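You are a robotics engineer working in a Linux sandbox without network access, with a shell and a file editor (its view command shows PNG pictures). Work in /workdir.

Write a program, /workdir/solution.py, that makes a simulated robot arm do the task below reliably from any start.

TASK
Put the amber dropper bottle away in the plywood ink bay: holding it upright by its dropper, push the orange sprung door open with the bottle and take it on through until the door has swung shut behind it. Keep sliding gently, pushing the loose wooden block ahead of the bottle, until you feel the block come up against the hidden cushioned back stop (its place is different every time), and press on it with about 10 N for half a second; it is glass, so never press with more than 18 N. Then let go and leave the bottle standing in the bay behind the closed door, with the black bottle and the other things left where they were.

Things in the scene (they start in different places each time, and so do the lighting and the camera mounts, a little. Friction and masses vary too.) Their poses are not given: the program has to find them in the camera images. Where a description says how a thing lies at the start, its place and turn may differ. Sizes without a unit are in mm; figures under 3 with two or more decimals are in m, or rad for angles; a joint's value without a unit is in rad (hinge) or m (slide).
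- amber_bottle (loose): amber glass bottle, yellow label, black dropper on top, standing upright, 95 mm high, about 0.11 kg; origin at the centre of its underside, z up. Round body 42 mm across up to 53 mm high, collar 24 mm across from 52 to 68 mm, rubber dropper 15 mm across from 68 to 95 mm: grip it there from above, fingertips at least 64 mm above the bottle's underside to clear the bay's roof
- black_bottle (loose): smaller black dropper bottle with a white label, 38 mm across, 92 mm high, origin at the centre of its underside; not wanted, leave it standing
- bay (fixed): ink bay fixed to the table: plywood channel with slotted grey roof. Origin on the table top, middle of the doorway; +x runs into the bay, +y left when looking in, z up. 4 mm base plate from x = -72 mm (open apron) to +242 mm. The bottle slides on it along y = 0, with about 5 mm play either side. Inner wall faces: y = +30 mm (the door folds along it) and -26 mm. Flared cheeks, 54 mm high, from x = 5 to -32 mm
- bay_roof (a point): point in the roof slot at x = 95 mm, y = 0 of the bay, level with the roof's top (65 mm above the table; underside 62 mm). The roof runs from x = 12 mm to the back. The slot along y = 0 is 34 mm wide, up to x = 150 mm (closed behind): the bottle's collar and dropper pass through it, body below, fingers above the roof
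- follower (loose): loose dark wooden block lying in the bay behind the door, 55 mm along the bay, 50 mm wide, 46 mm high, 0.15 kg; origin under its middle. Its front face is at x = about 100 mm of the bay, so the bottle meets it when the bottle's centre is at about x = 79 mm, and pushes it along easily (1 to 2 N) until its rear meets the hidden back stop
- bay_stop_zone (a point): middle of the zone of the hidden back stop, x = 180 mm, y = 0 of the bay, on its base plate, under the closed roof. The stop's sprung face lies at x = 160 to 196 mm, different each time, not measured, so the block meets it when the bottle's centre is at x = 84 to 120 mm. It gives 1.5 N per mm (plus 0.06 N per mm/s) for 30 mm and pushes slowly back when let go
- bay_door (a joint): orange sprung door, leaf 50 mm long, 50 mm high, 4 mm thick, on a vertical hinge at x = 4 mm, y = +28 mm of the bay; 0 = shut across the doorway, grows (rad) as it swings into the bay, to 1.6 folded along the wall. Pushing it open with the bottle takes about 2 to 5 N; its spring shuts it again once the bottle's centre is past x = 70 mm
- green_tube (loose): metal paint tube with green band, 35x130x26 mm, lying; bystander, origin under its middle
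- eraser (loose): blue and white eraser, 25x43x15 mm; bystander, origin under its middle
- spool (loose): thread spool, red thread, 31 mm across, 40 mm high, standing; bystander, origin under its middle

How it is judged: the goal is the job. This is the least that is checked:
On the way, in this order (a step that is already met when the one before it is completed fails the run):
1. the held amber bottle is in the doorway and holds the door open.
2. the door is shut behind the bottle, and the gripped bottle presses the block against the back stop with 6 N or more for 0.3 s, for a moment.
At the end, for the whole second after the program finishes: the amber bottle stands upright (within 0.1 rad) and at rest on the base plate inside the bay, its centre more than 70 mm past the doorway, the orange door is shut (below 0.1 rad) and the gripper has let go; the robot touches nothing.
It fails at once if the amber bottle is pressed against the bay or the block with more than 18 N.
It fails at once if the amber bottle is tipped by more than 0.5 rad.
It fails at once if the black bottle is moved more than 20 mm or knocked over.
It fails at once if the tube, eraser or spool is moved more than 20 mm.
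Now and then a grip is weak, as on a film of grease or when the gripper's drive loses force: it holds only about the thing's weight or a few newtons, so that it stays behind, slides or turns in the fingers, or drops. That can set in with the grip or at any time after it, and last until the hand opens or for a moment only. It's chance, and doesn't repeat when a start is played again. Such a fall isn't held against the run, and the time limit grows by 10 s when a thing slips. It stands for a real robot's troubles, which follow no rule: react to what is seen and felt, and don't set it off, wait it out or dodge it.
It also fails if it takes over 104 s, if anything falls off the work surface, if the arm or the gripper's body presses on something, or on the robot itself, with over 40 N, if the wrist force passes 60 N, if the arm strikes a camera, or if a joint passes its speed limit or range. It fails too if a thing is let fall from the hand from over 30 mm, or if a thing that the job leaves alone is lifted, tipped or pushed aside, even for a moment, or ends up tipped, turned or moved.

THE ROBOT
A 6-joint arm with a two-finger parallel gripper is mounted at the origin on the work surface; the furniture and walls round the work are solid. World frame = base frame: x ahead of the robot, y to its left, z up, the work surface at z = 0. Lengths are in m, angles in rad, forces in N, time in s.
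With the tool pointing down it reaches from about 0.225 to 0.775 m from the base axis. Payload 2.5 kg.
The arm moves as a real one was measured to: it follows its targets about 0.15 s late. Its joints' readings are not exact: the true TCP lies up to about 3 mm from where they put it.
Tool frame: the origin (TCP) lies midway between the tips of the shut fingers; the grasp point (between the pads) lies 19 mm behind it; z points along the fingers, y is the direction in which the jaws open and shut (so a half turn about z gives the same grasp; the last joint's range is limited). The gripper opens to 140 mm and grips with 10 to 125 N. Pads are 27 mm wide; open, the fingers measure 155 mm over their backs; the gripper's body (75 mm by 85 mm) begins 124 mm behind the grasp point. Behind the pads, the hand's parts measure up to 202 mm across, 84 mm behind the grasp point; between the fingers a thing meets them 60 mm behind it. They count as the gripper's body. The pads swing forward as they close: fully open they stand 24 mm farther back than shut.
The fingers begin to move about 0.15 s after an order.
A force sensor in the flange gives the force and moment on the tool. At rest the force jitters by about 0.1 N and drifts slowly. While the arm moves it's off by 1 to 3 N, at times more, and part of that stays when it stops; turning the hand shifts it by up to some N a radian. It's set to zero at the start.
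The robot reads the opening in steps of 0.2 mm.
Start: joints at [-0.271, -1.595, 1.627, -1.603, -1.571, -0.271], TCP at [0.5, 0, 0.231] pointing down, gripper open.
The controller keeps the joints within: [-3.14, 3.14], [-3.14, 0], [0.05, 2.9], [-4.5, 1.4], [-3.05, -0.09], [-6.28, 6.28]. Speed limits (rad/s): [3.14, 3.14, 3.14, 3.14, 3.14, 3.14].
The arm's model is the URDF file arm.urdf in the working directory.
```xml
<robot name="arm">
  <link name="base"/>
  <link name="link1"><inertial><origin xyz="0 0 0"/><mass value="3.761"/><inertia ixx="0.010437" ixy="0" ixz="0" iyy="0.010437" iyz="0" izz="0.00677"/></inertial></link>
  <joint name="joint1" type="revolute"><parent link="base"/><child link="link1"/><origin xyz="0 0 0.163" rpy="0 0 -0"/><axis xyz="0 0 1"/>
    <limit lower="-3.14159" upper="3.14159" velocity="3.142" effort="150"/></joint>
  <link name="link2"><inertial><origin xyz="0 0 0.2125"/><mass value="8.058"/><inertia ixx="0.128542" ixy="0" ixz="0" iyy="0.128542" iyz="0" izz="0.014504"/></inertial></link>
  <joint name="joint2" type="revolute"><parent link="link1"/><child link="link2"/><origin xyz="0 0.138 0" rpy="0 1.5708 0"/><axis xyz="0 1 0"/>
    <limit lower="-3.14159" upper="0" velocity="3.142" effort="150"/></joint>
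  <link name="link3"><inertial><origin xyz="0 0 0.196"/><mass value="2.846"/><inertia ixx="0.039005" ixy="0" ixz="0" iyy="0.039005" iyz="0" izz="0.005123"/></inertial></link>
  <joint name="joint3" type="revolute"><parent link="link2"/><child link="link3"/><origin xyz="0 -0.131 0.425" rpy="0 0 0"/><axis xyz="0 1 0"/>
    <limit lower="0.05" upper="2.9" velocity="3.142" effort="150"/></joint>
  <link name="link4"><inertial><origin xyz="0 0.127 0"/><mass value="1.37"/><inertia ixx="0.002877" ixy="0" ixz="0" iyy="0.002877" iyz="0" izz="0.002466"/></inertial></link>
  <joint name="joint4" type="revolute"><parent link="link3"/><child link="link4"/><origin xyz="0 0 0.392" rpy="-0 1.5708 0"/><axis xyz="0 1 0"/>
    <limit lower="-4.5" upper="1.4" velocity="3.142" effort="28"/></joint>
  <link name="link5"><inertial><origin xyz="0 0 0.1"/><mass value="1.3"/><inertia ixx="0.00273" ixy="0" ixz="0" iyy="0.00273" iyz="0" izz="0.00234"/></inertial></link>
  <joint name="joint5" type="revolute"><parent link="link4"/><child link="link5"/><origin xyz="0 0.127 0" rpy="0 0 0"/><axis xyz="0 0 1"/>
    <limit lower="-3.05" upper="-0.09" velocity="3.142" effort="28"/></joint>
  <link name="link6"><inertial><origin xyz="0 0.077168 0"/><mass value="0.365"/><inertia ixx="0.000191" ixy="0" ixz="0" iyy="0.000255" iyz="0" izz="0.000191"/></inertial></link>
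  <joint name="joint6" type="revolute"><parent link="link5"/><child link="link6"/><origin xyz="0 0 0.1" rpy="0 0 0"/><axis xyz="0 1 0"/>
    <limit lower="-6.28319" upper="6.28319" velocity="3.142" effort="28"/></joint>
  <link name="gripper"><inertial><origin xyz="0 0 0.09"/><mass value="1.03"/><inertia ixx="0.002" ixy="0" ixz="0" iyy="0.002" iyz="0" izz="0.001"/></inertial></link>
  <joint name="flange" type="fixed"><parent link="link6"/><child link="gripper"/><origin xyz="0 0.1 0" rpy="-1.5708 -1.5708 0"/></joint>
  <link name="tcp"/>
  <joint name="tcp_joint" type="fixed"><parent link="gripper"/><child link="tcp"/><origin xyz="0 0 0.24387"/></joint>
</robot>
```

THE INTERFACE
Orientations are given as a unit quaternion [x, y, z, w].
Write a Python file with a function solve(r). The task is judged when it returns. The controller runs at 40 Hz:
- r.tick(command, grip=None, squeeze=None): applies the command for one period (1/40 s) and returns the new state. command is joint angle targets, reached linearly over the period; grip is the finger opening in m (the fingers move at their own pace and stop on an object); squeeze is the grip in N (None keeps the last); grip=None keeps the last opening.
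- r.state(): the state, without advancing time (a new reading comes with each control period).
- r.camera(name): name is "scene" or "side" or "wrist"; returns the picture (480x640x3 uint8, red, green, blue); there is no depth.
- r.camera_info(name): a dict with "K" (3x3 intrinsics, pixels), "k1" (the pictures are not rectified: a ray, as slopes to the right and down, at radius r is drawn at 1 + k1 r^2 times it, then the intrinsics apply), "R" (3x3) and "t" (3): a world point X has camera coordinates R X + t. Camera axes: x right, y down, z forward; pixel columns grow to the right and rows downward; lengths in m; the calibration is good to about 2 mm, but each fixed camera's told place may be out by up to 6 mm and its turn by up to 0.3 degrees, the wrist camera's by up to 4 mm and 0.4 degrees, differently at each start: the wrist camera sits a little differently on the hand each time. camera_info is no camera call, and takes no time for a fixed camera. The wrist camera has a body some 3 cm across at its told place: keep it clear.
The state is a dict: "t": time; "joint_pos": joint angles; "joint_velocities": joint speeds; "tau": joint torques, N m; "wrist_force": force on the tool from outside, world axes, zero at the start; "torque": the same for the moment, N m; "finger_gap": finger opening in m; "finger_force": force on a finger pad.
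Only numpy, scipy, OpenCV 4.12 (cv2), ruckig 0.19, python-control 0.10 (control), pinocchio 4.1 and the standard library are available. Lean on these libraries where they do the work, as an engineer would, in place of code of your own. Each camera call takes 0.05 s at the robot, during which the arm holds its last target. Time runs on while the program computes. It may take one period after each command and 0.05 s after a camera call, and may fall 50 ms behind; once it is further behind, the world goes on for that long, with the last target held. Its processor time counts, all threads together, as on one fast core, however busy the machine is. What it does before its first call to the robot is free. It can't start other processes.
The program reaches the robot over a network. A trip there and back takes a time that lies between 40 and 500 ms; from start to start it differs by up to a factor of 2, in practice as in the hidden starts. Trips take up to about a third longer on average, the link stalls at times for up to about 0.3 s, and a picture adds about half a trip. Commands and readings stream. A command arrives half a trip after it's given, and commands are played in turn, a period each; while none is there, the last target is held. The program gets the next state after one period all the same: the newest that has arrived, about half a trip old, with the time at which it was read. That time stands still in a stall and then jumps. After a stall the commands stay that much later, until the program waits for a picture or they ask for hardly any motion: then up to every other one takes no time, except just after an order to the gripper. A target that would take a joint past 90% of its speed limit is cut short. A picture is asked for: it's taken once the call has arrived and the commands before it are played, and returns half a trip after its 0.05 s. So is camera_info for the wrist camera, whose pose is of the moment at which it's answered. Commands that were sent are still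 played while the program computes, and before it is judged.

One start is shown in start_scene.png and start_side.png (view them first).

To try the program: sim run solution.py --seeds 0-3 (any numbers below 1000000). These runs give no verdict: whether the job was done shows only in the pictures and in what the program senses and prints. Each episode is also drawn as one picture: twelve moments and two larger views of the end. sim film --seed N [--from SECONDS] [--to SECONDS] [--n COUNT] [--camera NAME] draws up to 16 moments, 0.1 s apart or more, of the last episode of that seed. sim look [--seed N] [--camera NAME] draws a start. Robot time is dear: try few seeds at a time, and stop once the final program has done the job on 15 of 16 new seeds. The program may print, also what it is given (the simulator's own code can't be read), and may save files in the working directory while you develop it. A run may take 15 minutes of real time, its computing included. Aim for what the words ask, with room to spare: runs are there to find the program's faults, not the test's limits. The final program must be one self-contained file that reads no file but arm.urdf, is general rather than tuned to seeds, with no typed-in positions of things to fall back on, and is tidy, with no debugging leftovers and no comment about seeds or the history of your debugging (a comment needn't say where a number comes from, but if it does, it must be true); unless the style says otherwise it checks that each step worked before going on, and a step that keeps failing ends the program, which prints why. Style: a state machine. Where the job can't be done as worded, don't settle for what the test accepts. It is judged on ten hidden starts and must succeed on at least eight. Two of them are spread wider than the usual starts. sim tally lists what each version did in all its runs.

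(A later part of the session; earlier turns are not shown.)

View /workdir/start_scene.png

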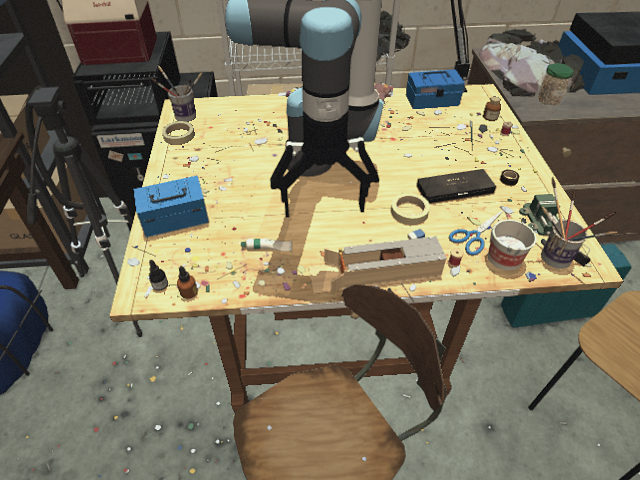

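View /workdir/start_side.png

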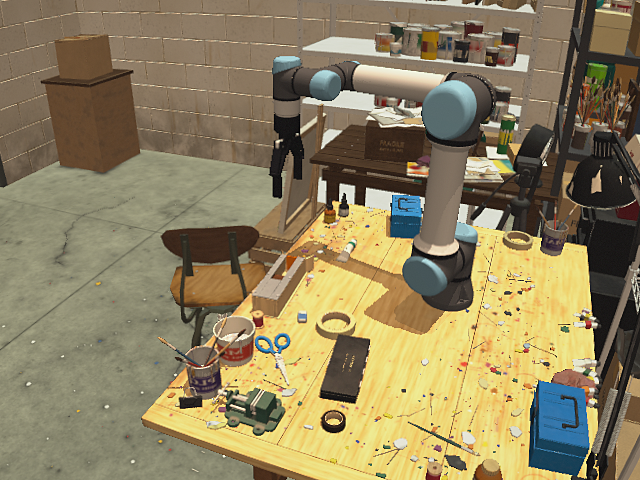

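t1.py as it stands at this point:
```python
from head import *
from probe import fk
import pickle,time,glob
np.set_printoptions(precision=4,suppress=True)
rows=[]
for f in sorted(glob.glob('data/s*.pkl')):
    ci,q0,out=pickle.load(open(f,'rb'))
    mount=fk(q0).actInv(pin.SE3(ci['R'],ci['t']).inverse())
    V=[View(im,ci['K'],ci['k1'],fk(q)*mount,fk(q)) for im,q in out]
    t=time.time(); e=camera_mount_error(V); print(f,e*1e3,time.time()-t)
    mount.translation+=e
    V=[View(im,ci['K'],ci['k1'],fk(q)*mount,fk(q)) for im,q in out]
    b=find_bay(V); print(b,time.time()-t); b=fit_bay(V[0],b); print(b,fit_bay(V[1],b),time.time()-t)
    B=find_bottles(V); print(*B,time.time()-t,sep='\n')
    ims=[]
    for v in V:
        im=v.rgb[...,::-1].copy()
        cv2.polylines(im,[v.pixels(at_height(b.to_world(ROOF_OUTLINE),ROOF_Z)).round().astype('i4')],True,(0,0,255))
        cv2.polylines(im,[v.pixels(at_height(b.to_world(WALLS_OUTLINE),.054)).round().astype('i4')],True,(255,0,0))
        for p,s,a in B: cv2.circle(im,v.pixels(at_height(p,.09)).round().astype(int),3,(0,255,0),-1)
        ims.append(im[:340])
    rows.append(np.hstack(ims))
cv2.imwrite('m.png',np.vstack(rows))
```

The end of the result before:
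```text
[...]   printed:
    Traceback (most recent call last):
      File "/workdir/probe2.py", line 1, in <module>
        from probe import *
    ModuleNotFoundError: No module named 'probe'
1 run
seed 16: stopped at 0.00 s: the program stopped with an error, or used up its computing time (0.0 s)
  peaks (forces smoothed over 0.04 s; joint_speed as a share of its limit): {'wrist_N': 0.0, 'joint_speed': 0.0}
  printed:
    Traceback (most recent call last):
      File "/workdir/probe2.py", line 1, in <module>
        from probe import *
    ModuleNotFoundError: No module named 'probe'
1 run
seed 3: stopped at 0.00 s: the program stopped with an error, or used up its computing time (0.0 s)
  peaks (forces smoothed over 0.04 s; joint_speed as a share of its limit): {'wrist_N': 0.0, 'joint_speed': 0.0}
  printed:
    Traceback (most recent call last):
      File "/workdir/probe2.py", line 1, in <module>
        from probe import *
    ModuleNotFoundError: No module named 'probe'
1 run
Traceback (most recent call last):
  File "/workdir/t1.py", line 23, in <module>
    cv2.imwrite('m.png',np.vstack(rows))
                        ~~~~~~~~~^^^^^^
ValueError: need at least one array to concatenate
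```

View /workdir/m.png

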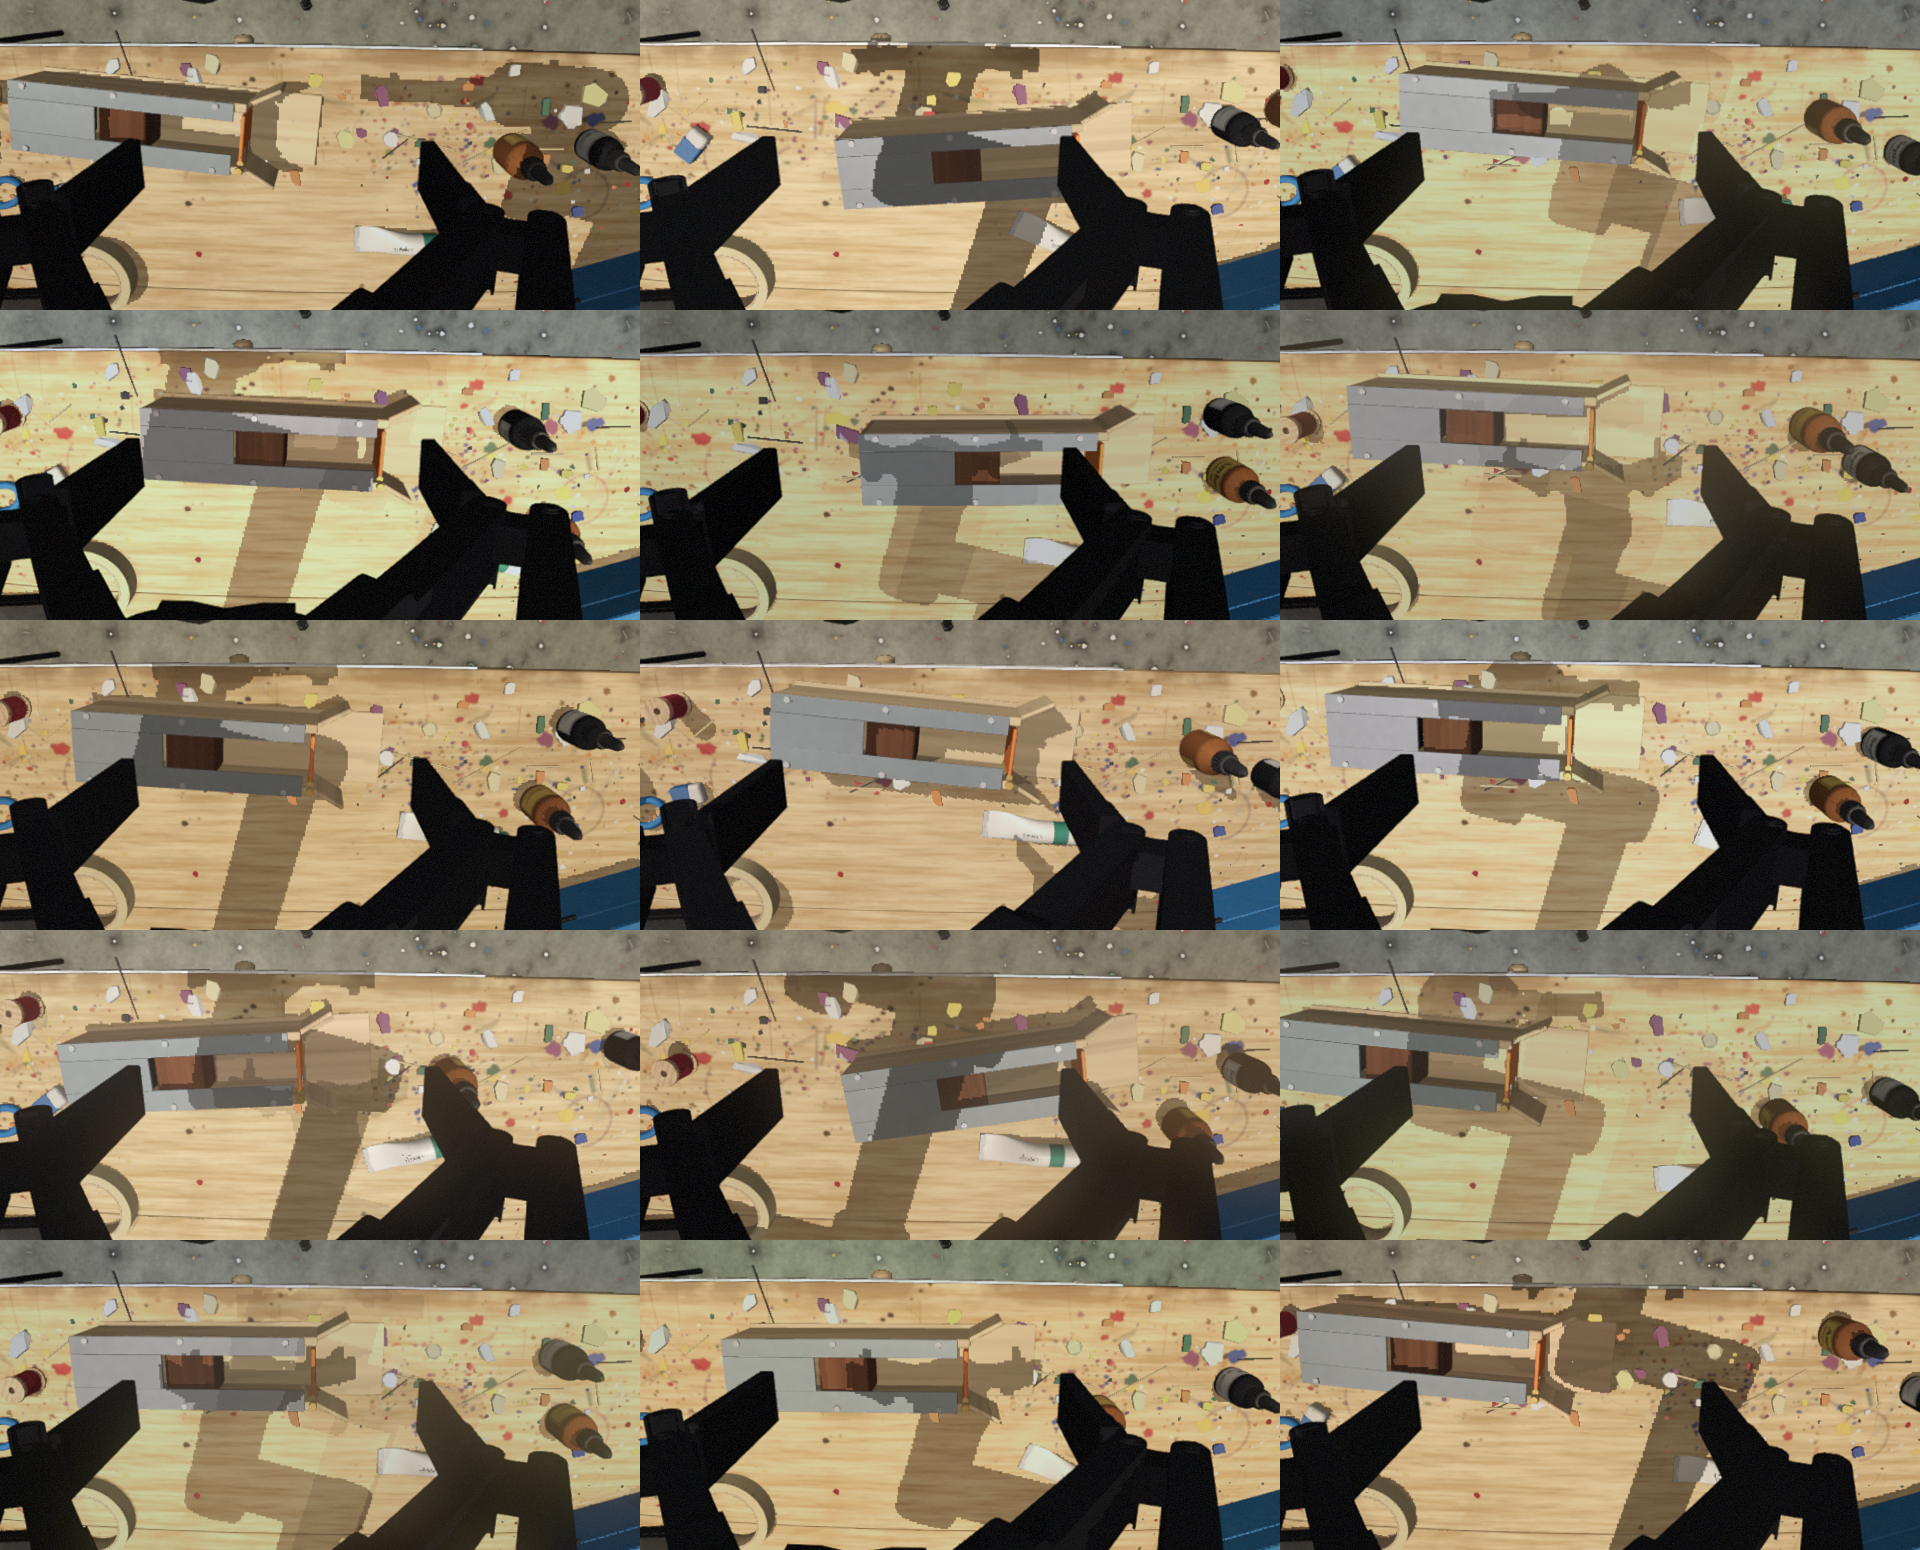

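```bash
cd /workdir; (sed '/^def solve/,$d' probe.py; tail -n +2 probe2.py) > probe3.py; for s in 14 9 16 3; do sim run probe3.py --seeds $s | head -1; done; python3 t1.py
```

View /workdir/m.png

```text
seed 14: ran (6.72 s)
seed 9: ran (6.88 s)
seed 16: ran (7.22 s)
seed 3: ran (7.17 s)
data/s0.pkl [1.9709 0.4428 1.4153] 0.07819318771362305
Frame(origin=array([ 0.4521, -0.1531]), yaw=np.float64(1.7453292519943295)) 0.23356080055236816
Frame(origin=array([ 0.4441, -0.1483]), yaw=np.float64(1.716458743078805)) Frame(origin=array([ 0.4466, -0.1473]), yaw=np.float64(1.7177487716092426)) 0.3909907341003418
(array([ 0.366, -0.276]), np.float64(0.48012930154800415), np.float32(0.29158872))
(array([ 0.434, -0.34 ]), np.float64(0.39286118745803833), np.float32(0.022806719))
(array([ 0.426, -0.028]), np.float64(0.2857060631116231), np.float32(-0.009980202))
0.8592336177825928
data/s1.pkl [ 0.3733 -0.6702  1.2708] 0.06952023506164551
Frame(origin=array([ 0.4629, -0.0185]), yaw=np.float64(1.4835298641951802)) 0.20902609825134277
Frame(origin=array([ 0.4631, -0.0152]), yaw=np.float64(1.517870724030085)) Frame(origin=array([ 0.4654, -0.0143]), yaw=np.float64(1.517834022281983)) 0.3336527347564697
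(array([ 0.414, -0.316]), np.float64(0.44382941722869873), np.float32(0.012466222))
(array([ 0.458, -0.248]), np.float64(0.4430168867111206), np.float32(0.39367586))
(array([0.47 , 0.128]), np.float64(0.30132871866226196), np.float32(0.24633598))
(array([0.47 , 0.092]), np.float64(0.22480833530426025), np.float32(-0.05836308))
0.7971997261047363
data/s2.pkl [2.6487 1.6308 2.5333] 0.06434273719787598
Frame(origin=array([ 0.462, -0.023]), yaw=np.float64(1.5707963267948966)) 0.2028646469116211
Frame(origin=array([ 0.4556, -0.0192]), yaw=np.float64(1.563649208353808)) Frame(origin=array([ 0.4582, -0.0179]), yaw=np.float64(1.5616026963891603)) 0.3209366798400879
(array([ 0.382, -0.304]), np.float64(0.4782142639160156), np.float32(0.40823993))
(array([ 0.458, -0.28 ]), np.float64(0.47015881538391113), np.float32(0.04734972))
(array([0.458, 0.1  ]), np.float64(0.26176953315734863), np.float32(-0.008274257))
0.7890284061431885
data/s3.pkl [0.6139 1.07   3.3465] 0.06562638282775879
Frame(origin=array([ 0.4331, -0.1425]), yaw=np.float64(1.6580627893946132)) 0.20238685607910156
Frame(origin=array([ 0.4282, -0.1428]), yaw=np.float64(1.635869083584165)) Frame(origin=array([ 0.4301, -0.1419]), yaw=np.float64(1.6332207470211095)) 0.3264472484588623
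(array([ 0.466, -0.392]), np.float64(0.49243611097335815), np.float32(0.93340087))
(array([ 0.45 , -0.324]), np.float64(0.3925202190876007), np.float32(0.1818968))
(array([ 0.418, -0.02 ]), np.float64(0.3420482079188029), np.float32(-0.0020120144))
0.8113527297973633
```

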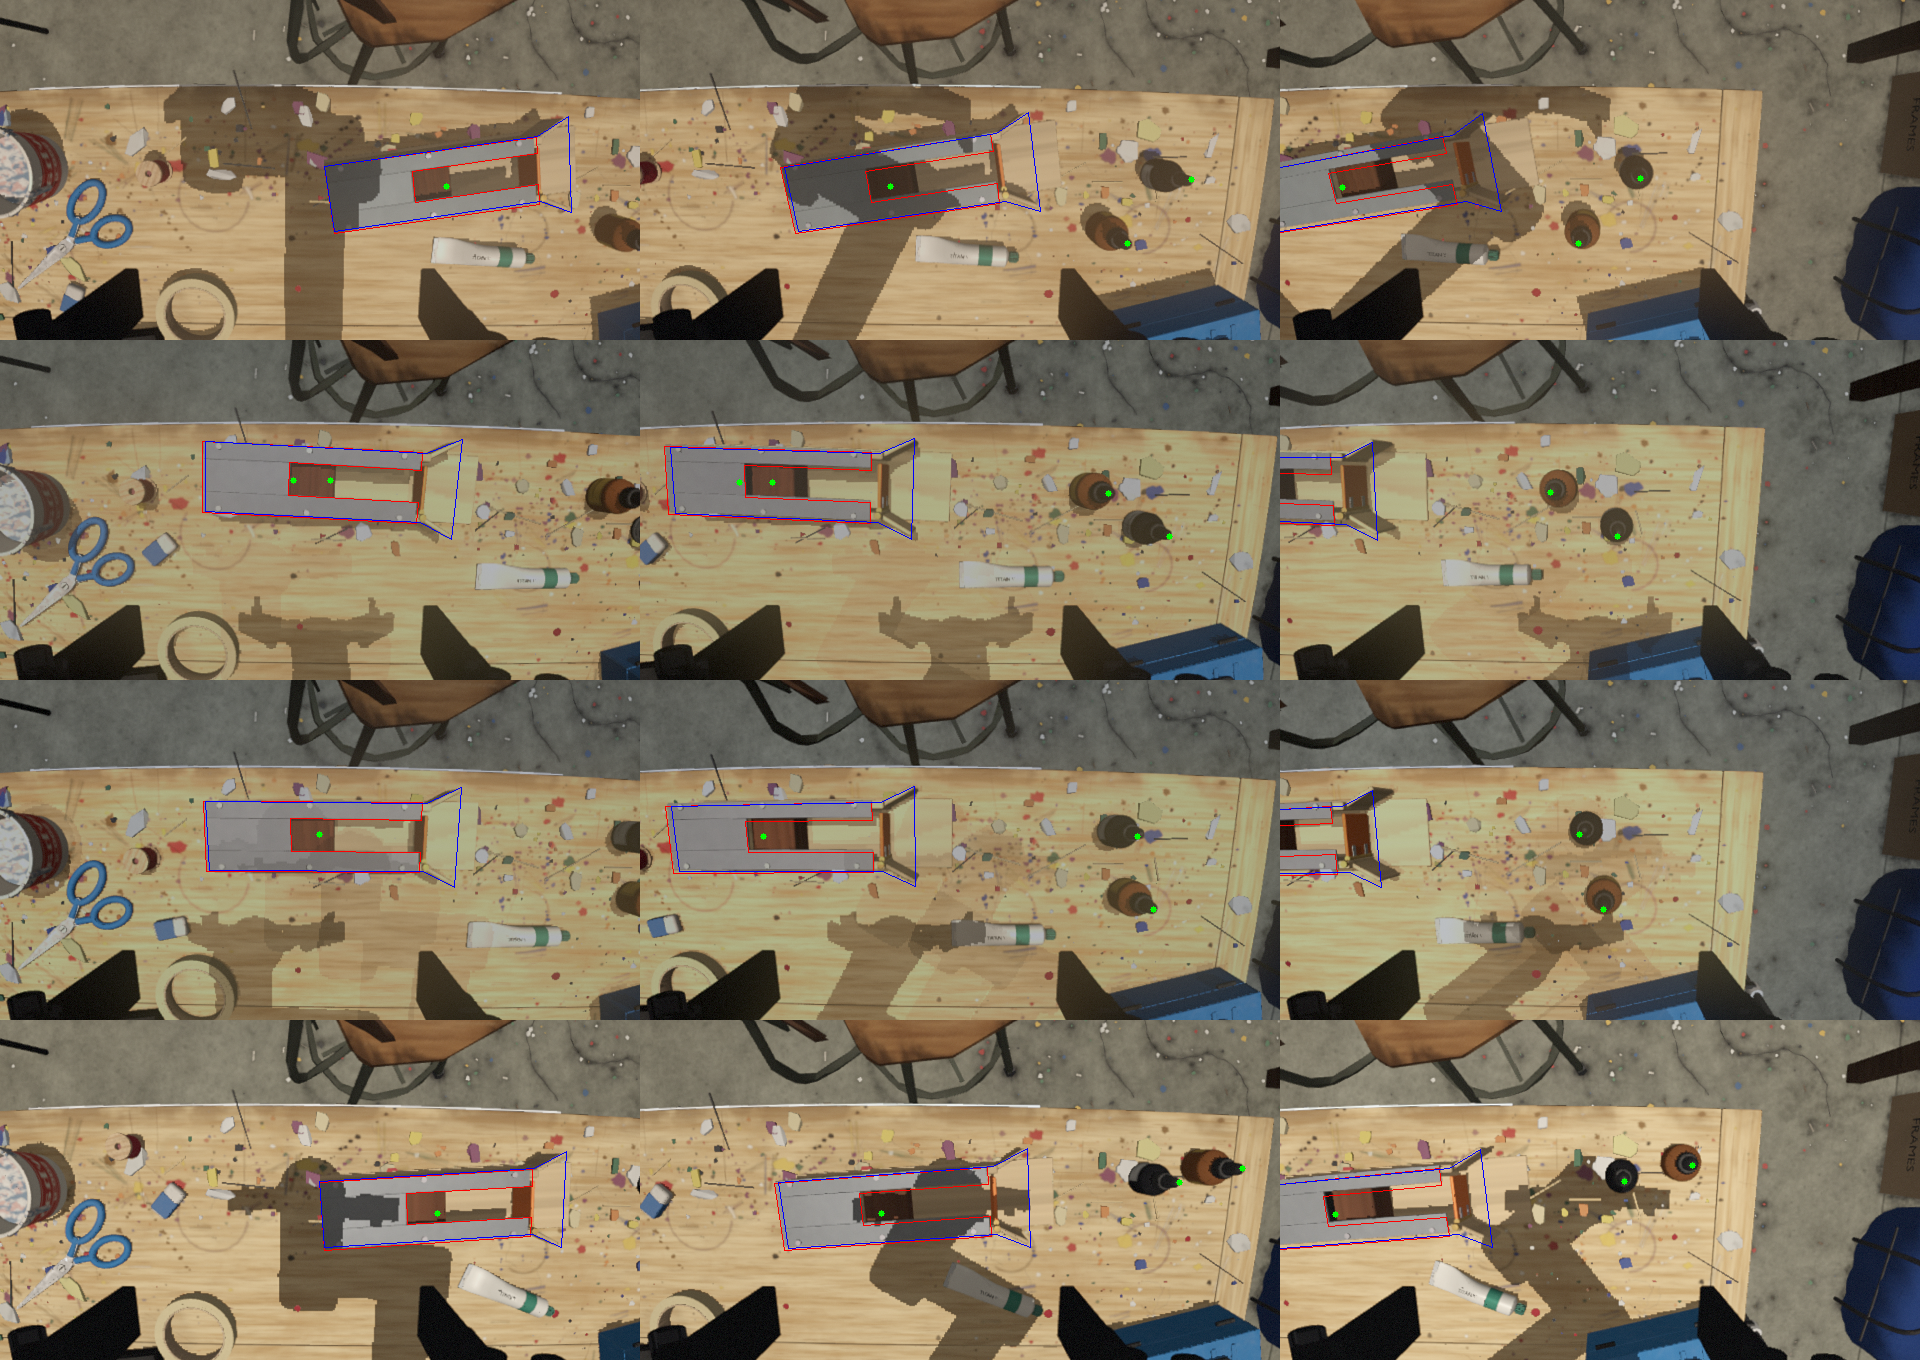

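```bash
cd /workdir; cat > tail0.py <<'E'


class Arm:
    """Moves the tool, pointing down, through poses (x, y, z, yaw) and reads the senses."""

    def __init__(self, robot):
        self.model = pin.buildModelFromUrdf("arm.urdf")
        self.data = self.model.createData()
        self.tcp = self.model.getFrameId("tcp")
        self.robot = robot
        self.state = robot.state()
        self.q = np.array(self.state["joint_pos"])
        tool = self.forward(self.q)
        self.target = np.r_[tool.translation, np.arctan2(tool.rotation[1, 0], tool.rotation[0, 0])]
        self.lens = robot.camera_info("wrist")
        self.mount = tool.actInv(pin.SE3(np.array(self.lens["R"]), np.array(self.lens["t"])).inverse())

    def forward(self, q):
        pin.framesForwardKinematics(self.model, self.data, np.asarray(q))
        return self.data.oMf[self.tcp].copy()

    def inverse(self, pose):
        rotation = pin.rpy.rpyToMatrix(np.pi, 0, pose[3])
        q = self.q
        for _ in range(20):
            tool = self.forward(q)
            error = np.r_[pose[:3] - tool.translation, pin.log3(rotation @ tool.rotation.T)]
            if np.abs(error).max() < 1e-6:
                return q
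            jacobian = pin.computeFrameJacobian(self.model, self.data, q, self.tcp, pin.LOCAL_WORLD_ALIGNED)
            q = q + np.linalg.solve(jacobian, error)
        raise StepFailed("a pose is out of reach")

    @property
    def position(self):
        return self.forward(self.state["joint_pos"]).translation

    @property
    def force(self):
        return np.array(self.state["wrist_force"])

    @property
    def gap(self):
        return self.state["finger_gap"]

    def tick(self, pose=None, **gripper):
        if pose is not None:
            self.q, self.target = self.inverse(pose), np.array(pose)
        self.state = self.robot.tick(self.q, **gripper)

    def move(self, xy=None, z=None, yaw=None, speed=0.3, guard=None):
        start, goal = self.target, self.target.copy()
        for index, value in ((slice(0, 2), xy), (2, z), (3, yaw)):
            if value is not None:
                goal[index] = value
        length = max(np.linalg.norm((goal - start)[:3]), 0.25 * abs(goal[3] - start[3]))
        if length < 1e-5:
            return
        plan, path = ruckig.InputParameter(1), ruckig.Trajectory(1)
        plan.target_position = [length]
        plan.max_velocity, plan.max_acceleration, plan.max_jerk = [speed], [4 * speed], [25 * speed]
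        ruckig.Ruckig(1).calculate(plan, path)
        for t in np.arange(DT, path.duration + DT, DT):
            self.tick(start + (goal - start) * path.at_time(min(t, path.duration))[0][0] / length)
            if guard:
                guard()

    def settle(self):
        for _ in range(60):
            self.tick()
            if (np.linalg.norm(self.position - self.target[:3]) < 0.25 * MM
                    and np.abs(self.state["joint_velocities"]).max() < 0.006):
                return

    def mean_force(self, ticks=8):
        readings = []
        for _ in range(ticks):
            self.tick()
            readings.append(self.force)
        return np.mean(readings, axis=0)

    def look(self):
        self.settle()
        rgb = self.robot.camera("wrist")
        self.tick()
        tool = self.forward(self.state["joint_pos"])
        return View(rgb, np.array(self.lens["K"]), self.lens["k1"], tool * self.mount, tool)

    def look_down_on(self, xy, z, yaw):
        offset = pin.rpy.rpyToMatrix(np.pi, 0, yaw) @ self.mount.translation
        self.move(xy - offset[:2], z, yaw)
        return self.look()


def solve(r):
    a = Arm(r)
    V=[]
    for y in (.10,-.12,-.30):
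        a.move((.36,y),.30); V.append(a.look())
    e=camera_mount_error(V); a.mount.translation+=e; print(e)
    V=[replace(v,camera=v.tool*a.mount) for v in V]
    bay=find_bay(V); B=[b for b in find_bottles(V) if bay.to_local(b[0])[0]<-.05]; print(B)
    p=max(B,key=lambda b:b[2])[0]
    yaw=bay.yaw-np.pi/2; pts=[]
    for x in (.13,0.0):
        v=a.look_down_on(bay.to_world((x,0)),.13,yaw); bay=fit_bay(v,bay); print(bay); pts.append(bay.to_world((x,0)))
    d=pts[0]-pts[1]; bay=Frame(pts[1],np.arctan2(d[1],d[0])); print(bay); yaw=bay.yaw-np.pi/2
    r.bay=bay
    v=a.look_down_on(p,.13,yaw); p,c,am=fit_collar(v,p,0); print(p,c,am)
    a.tick(grip=.04); a.move(p); a.mean_force(30); a.move(z=.072,speed=.08); a.settle(); print('f',a.mean_force())
    a.tick(grip=0,squeeze=60); a.mean_force(40); print(a.state); a.look()
    a.move(z=.072+.04,speed=.05); a.look(); print('f',a.mean_force())
    a.move(bay.to_world((-.06,0)),speed=.08); a.look()
    a.move(z=.072+.006,speed=.04); a.look();f0=a.mean_force(); print(f0)
    for i in range(16):
        a.move(z=a.target[2]-.00025,speed=.005); a.settle(); f=a.mean_force(8)-f0; print(a.target[2],a.position[2],f)
        if f[2]>5: break
    a.move(z=.078,speed=.02); a.settle(); f0=a.mean_force()
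    def g():
        assert np.linalg.norm(a.force-f0)<10
    a.move(bay.to_world((.075,0)),speed=.012,guard=g); a.look(); f0=a.mean_force()
    u=directions(bay.yaw)
    while (f0-a.force)[:2]@u<8 and bay.to_local(a.target[:2])[0]<.13:
        a.tick(a.target+np.r_[u*.005*DT,0,0])
    a.mean_force(60); a.look()
    a.move(a.target[:2]-.009*u,speed=.008); a.mean_force(30); a.move(z=.0765,speed=.005); a.look()
    a.tick(grip=.04); a.mean_force(40); p=a.target[:2].copy(); a.move(z=.13,speed=.08); a.tick(grip=.14); v=a.look_down_on(p,.13,yaw); print(p,fit_collar(v,p,.004))
E
cat > rec.py <<'E'


import pickle as _pk, os as _os
_solve = solve
class _Rec:
    def __init__(s, r): s.r, s.log, s.pics, s.ci = r, [], [], None
    def state(s): return s.r.state()
    def camera_info(s, n):
        s.ci = s.r.camera_info(n); return s.ci
    def camera(s, n):
        im = s.r.camera(n); s.pics.append((len(s.log), im)); return im
    def tick(s, q, **k):
        st = s.r.tick(q, **k); s.log.append((np.array(q), k, st)); return st
def solve(r):
    R = _Rec(r)
    try: _solve(R)
    finally:
        n = 'data/r%03d.pkl' % len([f for f in _os.listdir('data') if f[0] == 'r'])
        _pk.dump((R.ci, R.log, R.pics), open(n, 'wb')); print(n)
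E
cat head.py tail0.py rec.py > dev.py; sim run dev.py --seeds 14; sim run dev.py --seeds 3
```

```text
seed 14: stopped at 41.57 s: the program stopped with an error, or used up its computing time (41.57 s, 0.71 s of it while the program computed)
  peaks (forces smoothed over 0.04 s; joint_speed as a share of its limit): {'wrist_N': 11.05, 'joint_speed': 0.26}
  printed:
    Traceback (most recent call last):
      File "/workdir/dev.py", line 428, in solve
        try: _solve(R)
             ~~~~~~^^^
      File "/workdir/dev.py", line 406, in solve
        a.move(bay.to_world((.075,0)),speed=.012,guard=g); a.look(); f0=a.mean_force()
        ~~~~~~^^^^^^^^^^^^^^^^^^^^^^^^^^^^^^^^^^^^^^^^^^^
      File "/workdir/dev.py", line 351, in move
        guard()
        ~~~~~^^
      File "/workdir/dev.py", line 405, in g
        assert np.linalg.norm(a.force-f0)<10
               ^^^^^^^^^^^^^^^^^^^^^^^^^^^^^
    AssertionError
    [0.00198708 0.00046701 0.00137149]
    [(array([ 0.366, -0.276]), np.float64(0.4727640151977539), np.float32(0.31154257)), (array([ 0.434, -0.34 ]), np.float64(0.3516809344291687), np.float32(0.01162827))]
    Frame(origin=array([ 0.44538527, -0.14833292]), yaw=np.float64(1.7171971635271515))
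    Frame(origin=array([ 0.44685637, -0.14784372]), yaw=np.float64(1.7152765226625188))
    Frame(origin=array([ 0.44685637, -0.14784372]), yaw=np.float64(1.7289649862811522))
    [ 0.35804805 -0.27888039] 0.11492399871349335 0.13334522
    f [-0.01248529 -0.10643481  0.20542951]
    {'t': 16.2667, 'joint_pos': array([-0.961476, -1.615236,  2.0682  , -2.024364, -1.5708  , -1.119636]), 'joint_velocities': array([-1.61935060e-05,  9.47595865e-04, -1.84394289e-03,  4.57871519e-04,
            1.14557919e-03,  2.05145063e-03]), 'tau': array([ 1.99151431e-02, -1.82243642e+01, -2.03074292e+01, -2.45380091e+00,
            2.17363883e-03,  5.67140230e-04]), 'wrist_force': array([-0.17265844,  0.17330357,  3.54789328]), 'torque': array([0.12781019, 0.07484111, 0.01407033]), 'finger_force': 59.66522941365838, 'finger_gap': 0.009256}
    f [ 0.07256301  0.11770939 -1.32918794]
    [-0.03457968 -0.0230694  -0.88580865]
    0.07774999999999999 0.07771425140778526 [ 0.05454349  0.00211097 -0.11987126]
    0.07749999999999999 0.07745629546525085 [ 0.09737057  0.03036874 -0.07023448]
    0.07724999999999999 0.07720265168014029 [-0.1115248  -0.06824878 -0.13189345]
    0.07699999999999999 0.0769500529728851 [ 0.10597952  0.01634668 -0.0657044 ]
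    0.07674999999999998 0.07670076415734572 [ 0.06637529 -0.0204      0.00229192]
    0.07649999999999998 0.0765064912123975 [ 0.17049383 -0.00024987  0.0358216 ]
    0.07624999999999998 0.07635306302619654 [ 0.02575064 -0.12598014  1.69097158]
    0.07599999999999998 0.07625798026856595 [-0.18394566  0.12779313  4.77219844]
    0.07574999999999998 0.0762081088394948 [-0.87100249  0.34307067  7.49990097]
    data/r000.pkl
seed 14 drawn, picture: /workdir/pics/film_11_14.png
1 run
seed 3: ran (68.25 s, 0.7 s of it while the program computed)
  peaks (forces smoothed over 0.04 s; joint_speed as a share of its limit): {'wrist_N': 10.02, 'joint_speed': 0.26}
  printed:
    [0.00061141 0.00107223 0.00334633]
    [(array([ 0.466, -0.392]), np.float64(0.4928287863731384), np.float32(0.93833256)), (array([ 0.454, -0.324]), np.float64(0.3741210699081421), np.float32(0.035425723))]
    Frame(origin=array([ 0.42930078, -0.14297665]), yaw=np.float64(1.6341283910540998))
    Frame(origin=array([ 0.43120861, -0.14798317]), yaw=np.float64(1.6341889727210326))
    Frame(origin=array([ 0.43120861, -0.14798317]), yaw=np.float64(1.6458742771662966))
    [ 0.46866929 -0.39436379] 0.19701489806175232 0.9039942
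    f [-0.31504098  0.02828848 -0.27126397]
    {'t': 18.175, 'joint_pos': array([-0.920052, -1.246548,  1.63872 , -1.963428, -1.570764, -0.995148]), 'joint_velocities': array([-0.00072506, -0.00105546,  0.00033258,  0.00026295,  0.00107248,
           -0.00042145]), 'tau': array([-1.45605926e-01, -3.54312173e+01, -2.13027138e+01, -2.53244087e+00,
           -4.20860732e-02,  4.31151662e-04]), 'wrist_force': array([-0.28641174,  0.78810184,  1.90791879]), 'torque': array([ 0.12886276,  0.03994796, -0.00511278]), 'finger_force': 59.6088615784538, 'finger_gap': 0.009256}
    f [-0.39854412 -0.21190134 -1.90903437]
    [-0.11702369  0.07577671 -1.39823102]
    0.07774999999999999 0.07775336372549391 [-0.06366557  0.07390864 -0.29266725]
    0.07749999999999999 0.07748925086964059 [-0.06360796 -0.15924242 -0.09959616]
    0.07724999999999999 0.07722575027397904 [ 0.06082511 -0.2648441  -0.29707778]
    0.07699999999999999 0.07698260242711202 [ 0.1096425  -0.05613032 -0.14405249]
    0.07674999999999998 0.07676273327939542 [ 0.18015675 -0.03277548 -0.06598888]
    0.07649999999999998 0.07646796548030582 [ 0.28111344 -0.07073455  0.00757497]
    0.07624999999999998 0.07621885541813267 [ 0.1786764  -0.008802   -0.04665418]
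    0.07599999999999998 0.0759873425208426 [ 0.05003102 -0.13374657  0.27624485]
    0.07574999999999998 0.0759469497244663 [-0.35576276  0.46736927  3.2332325 ]
    0.07549999999999998 0.07588830202766744 [-1.15825995  0.98757637  7.69670613]
    [ 0.42367973 -0.04789093] (array([ 0.42441972, -0.04734913]), np.float64(0.20600144565105438), np.float32(0.919318))
    data/r001.pkl
seed 3 drawn, picture: /workdir/pics/film_12_3.png
1 run
```

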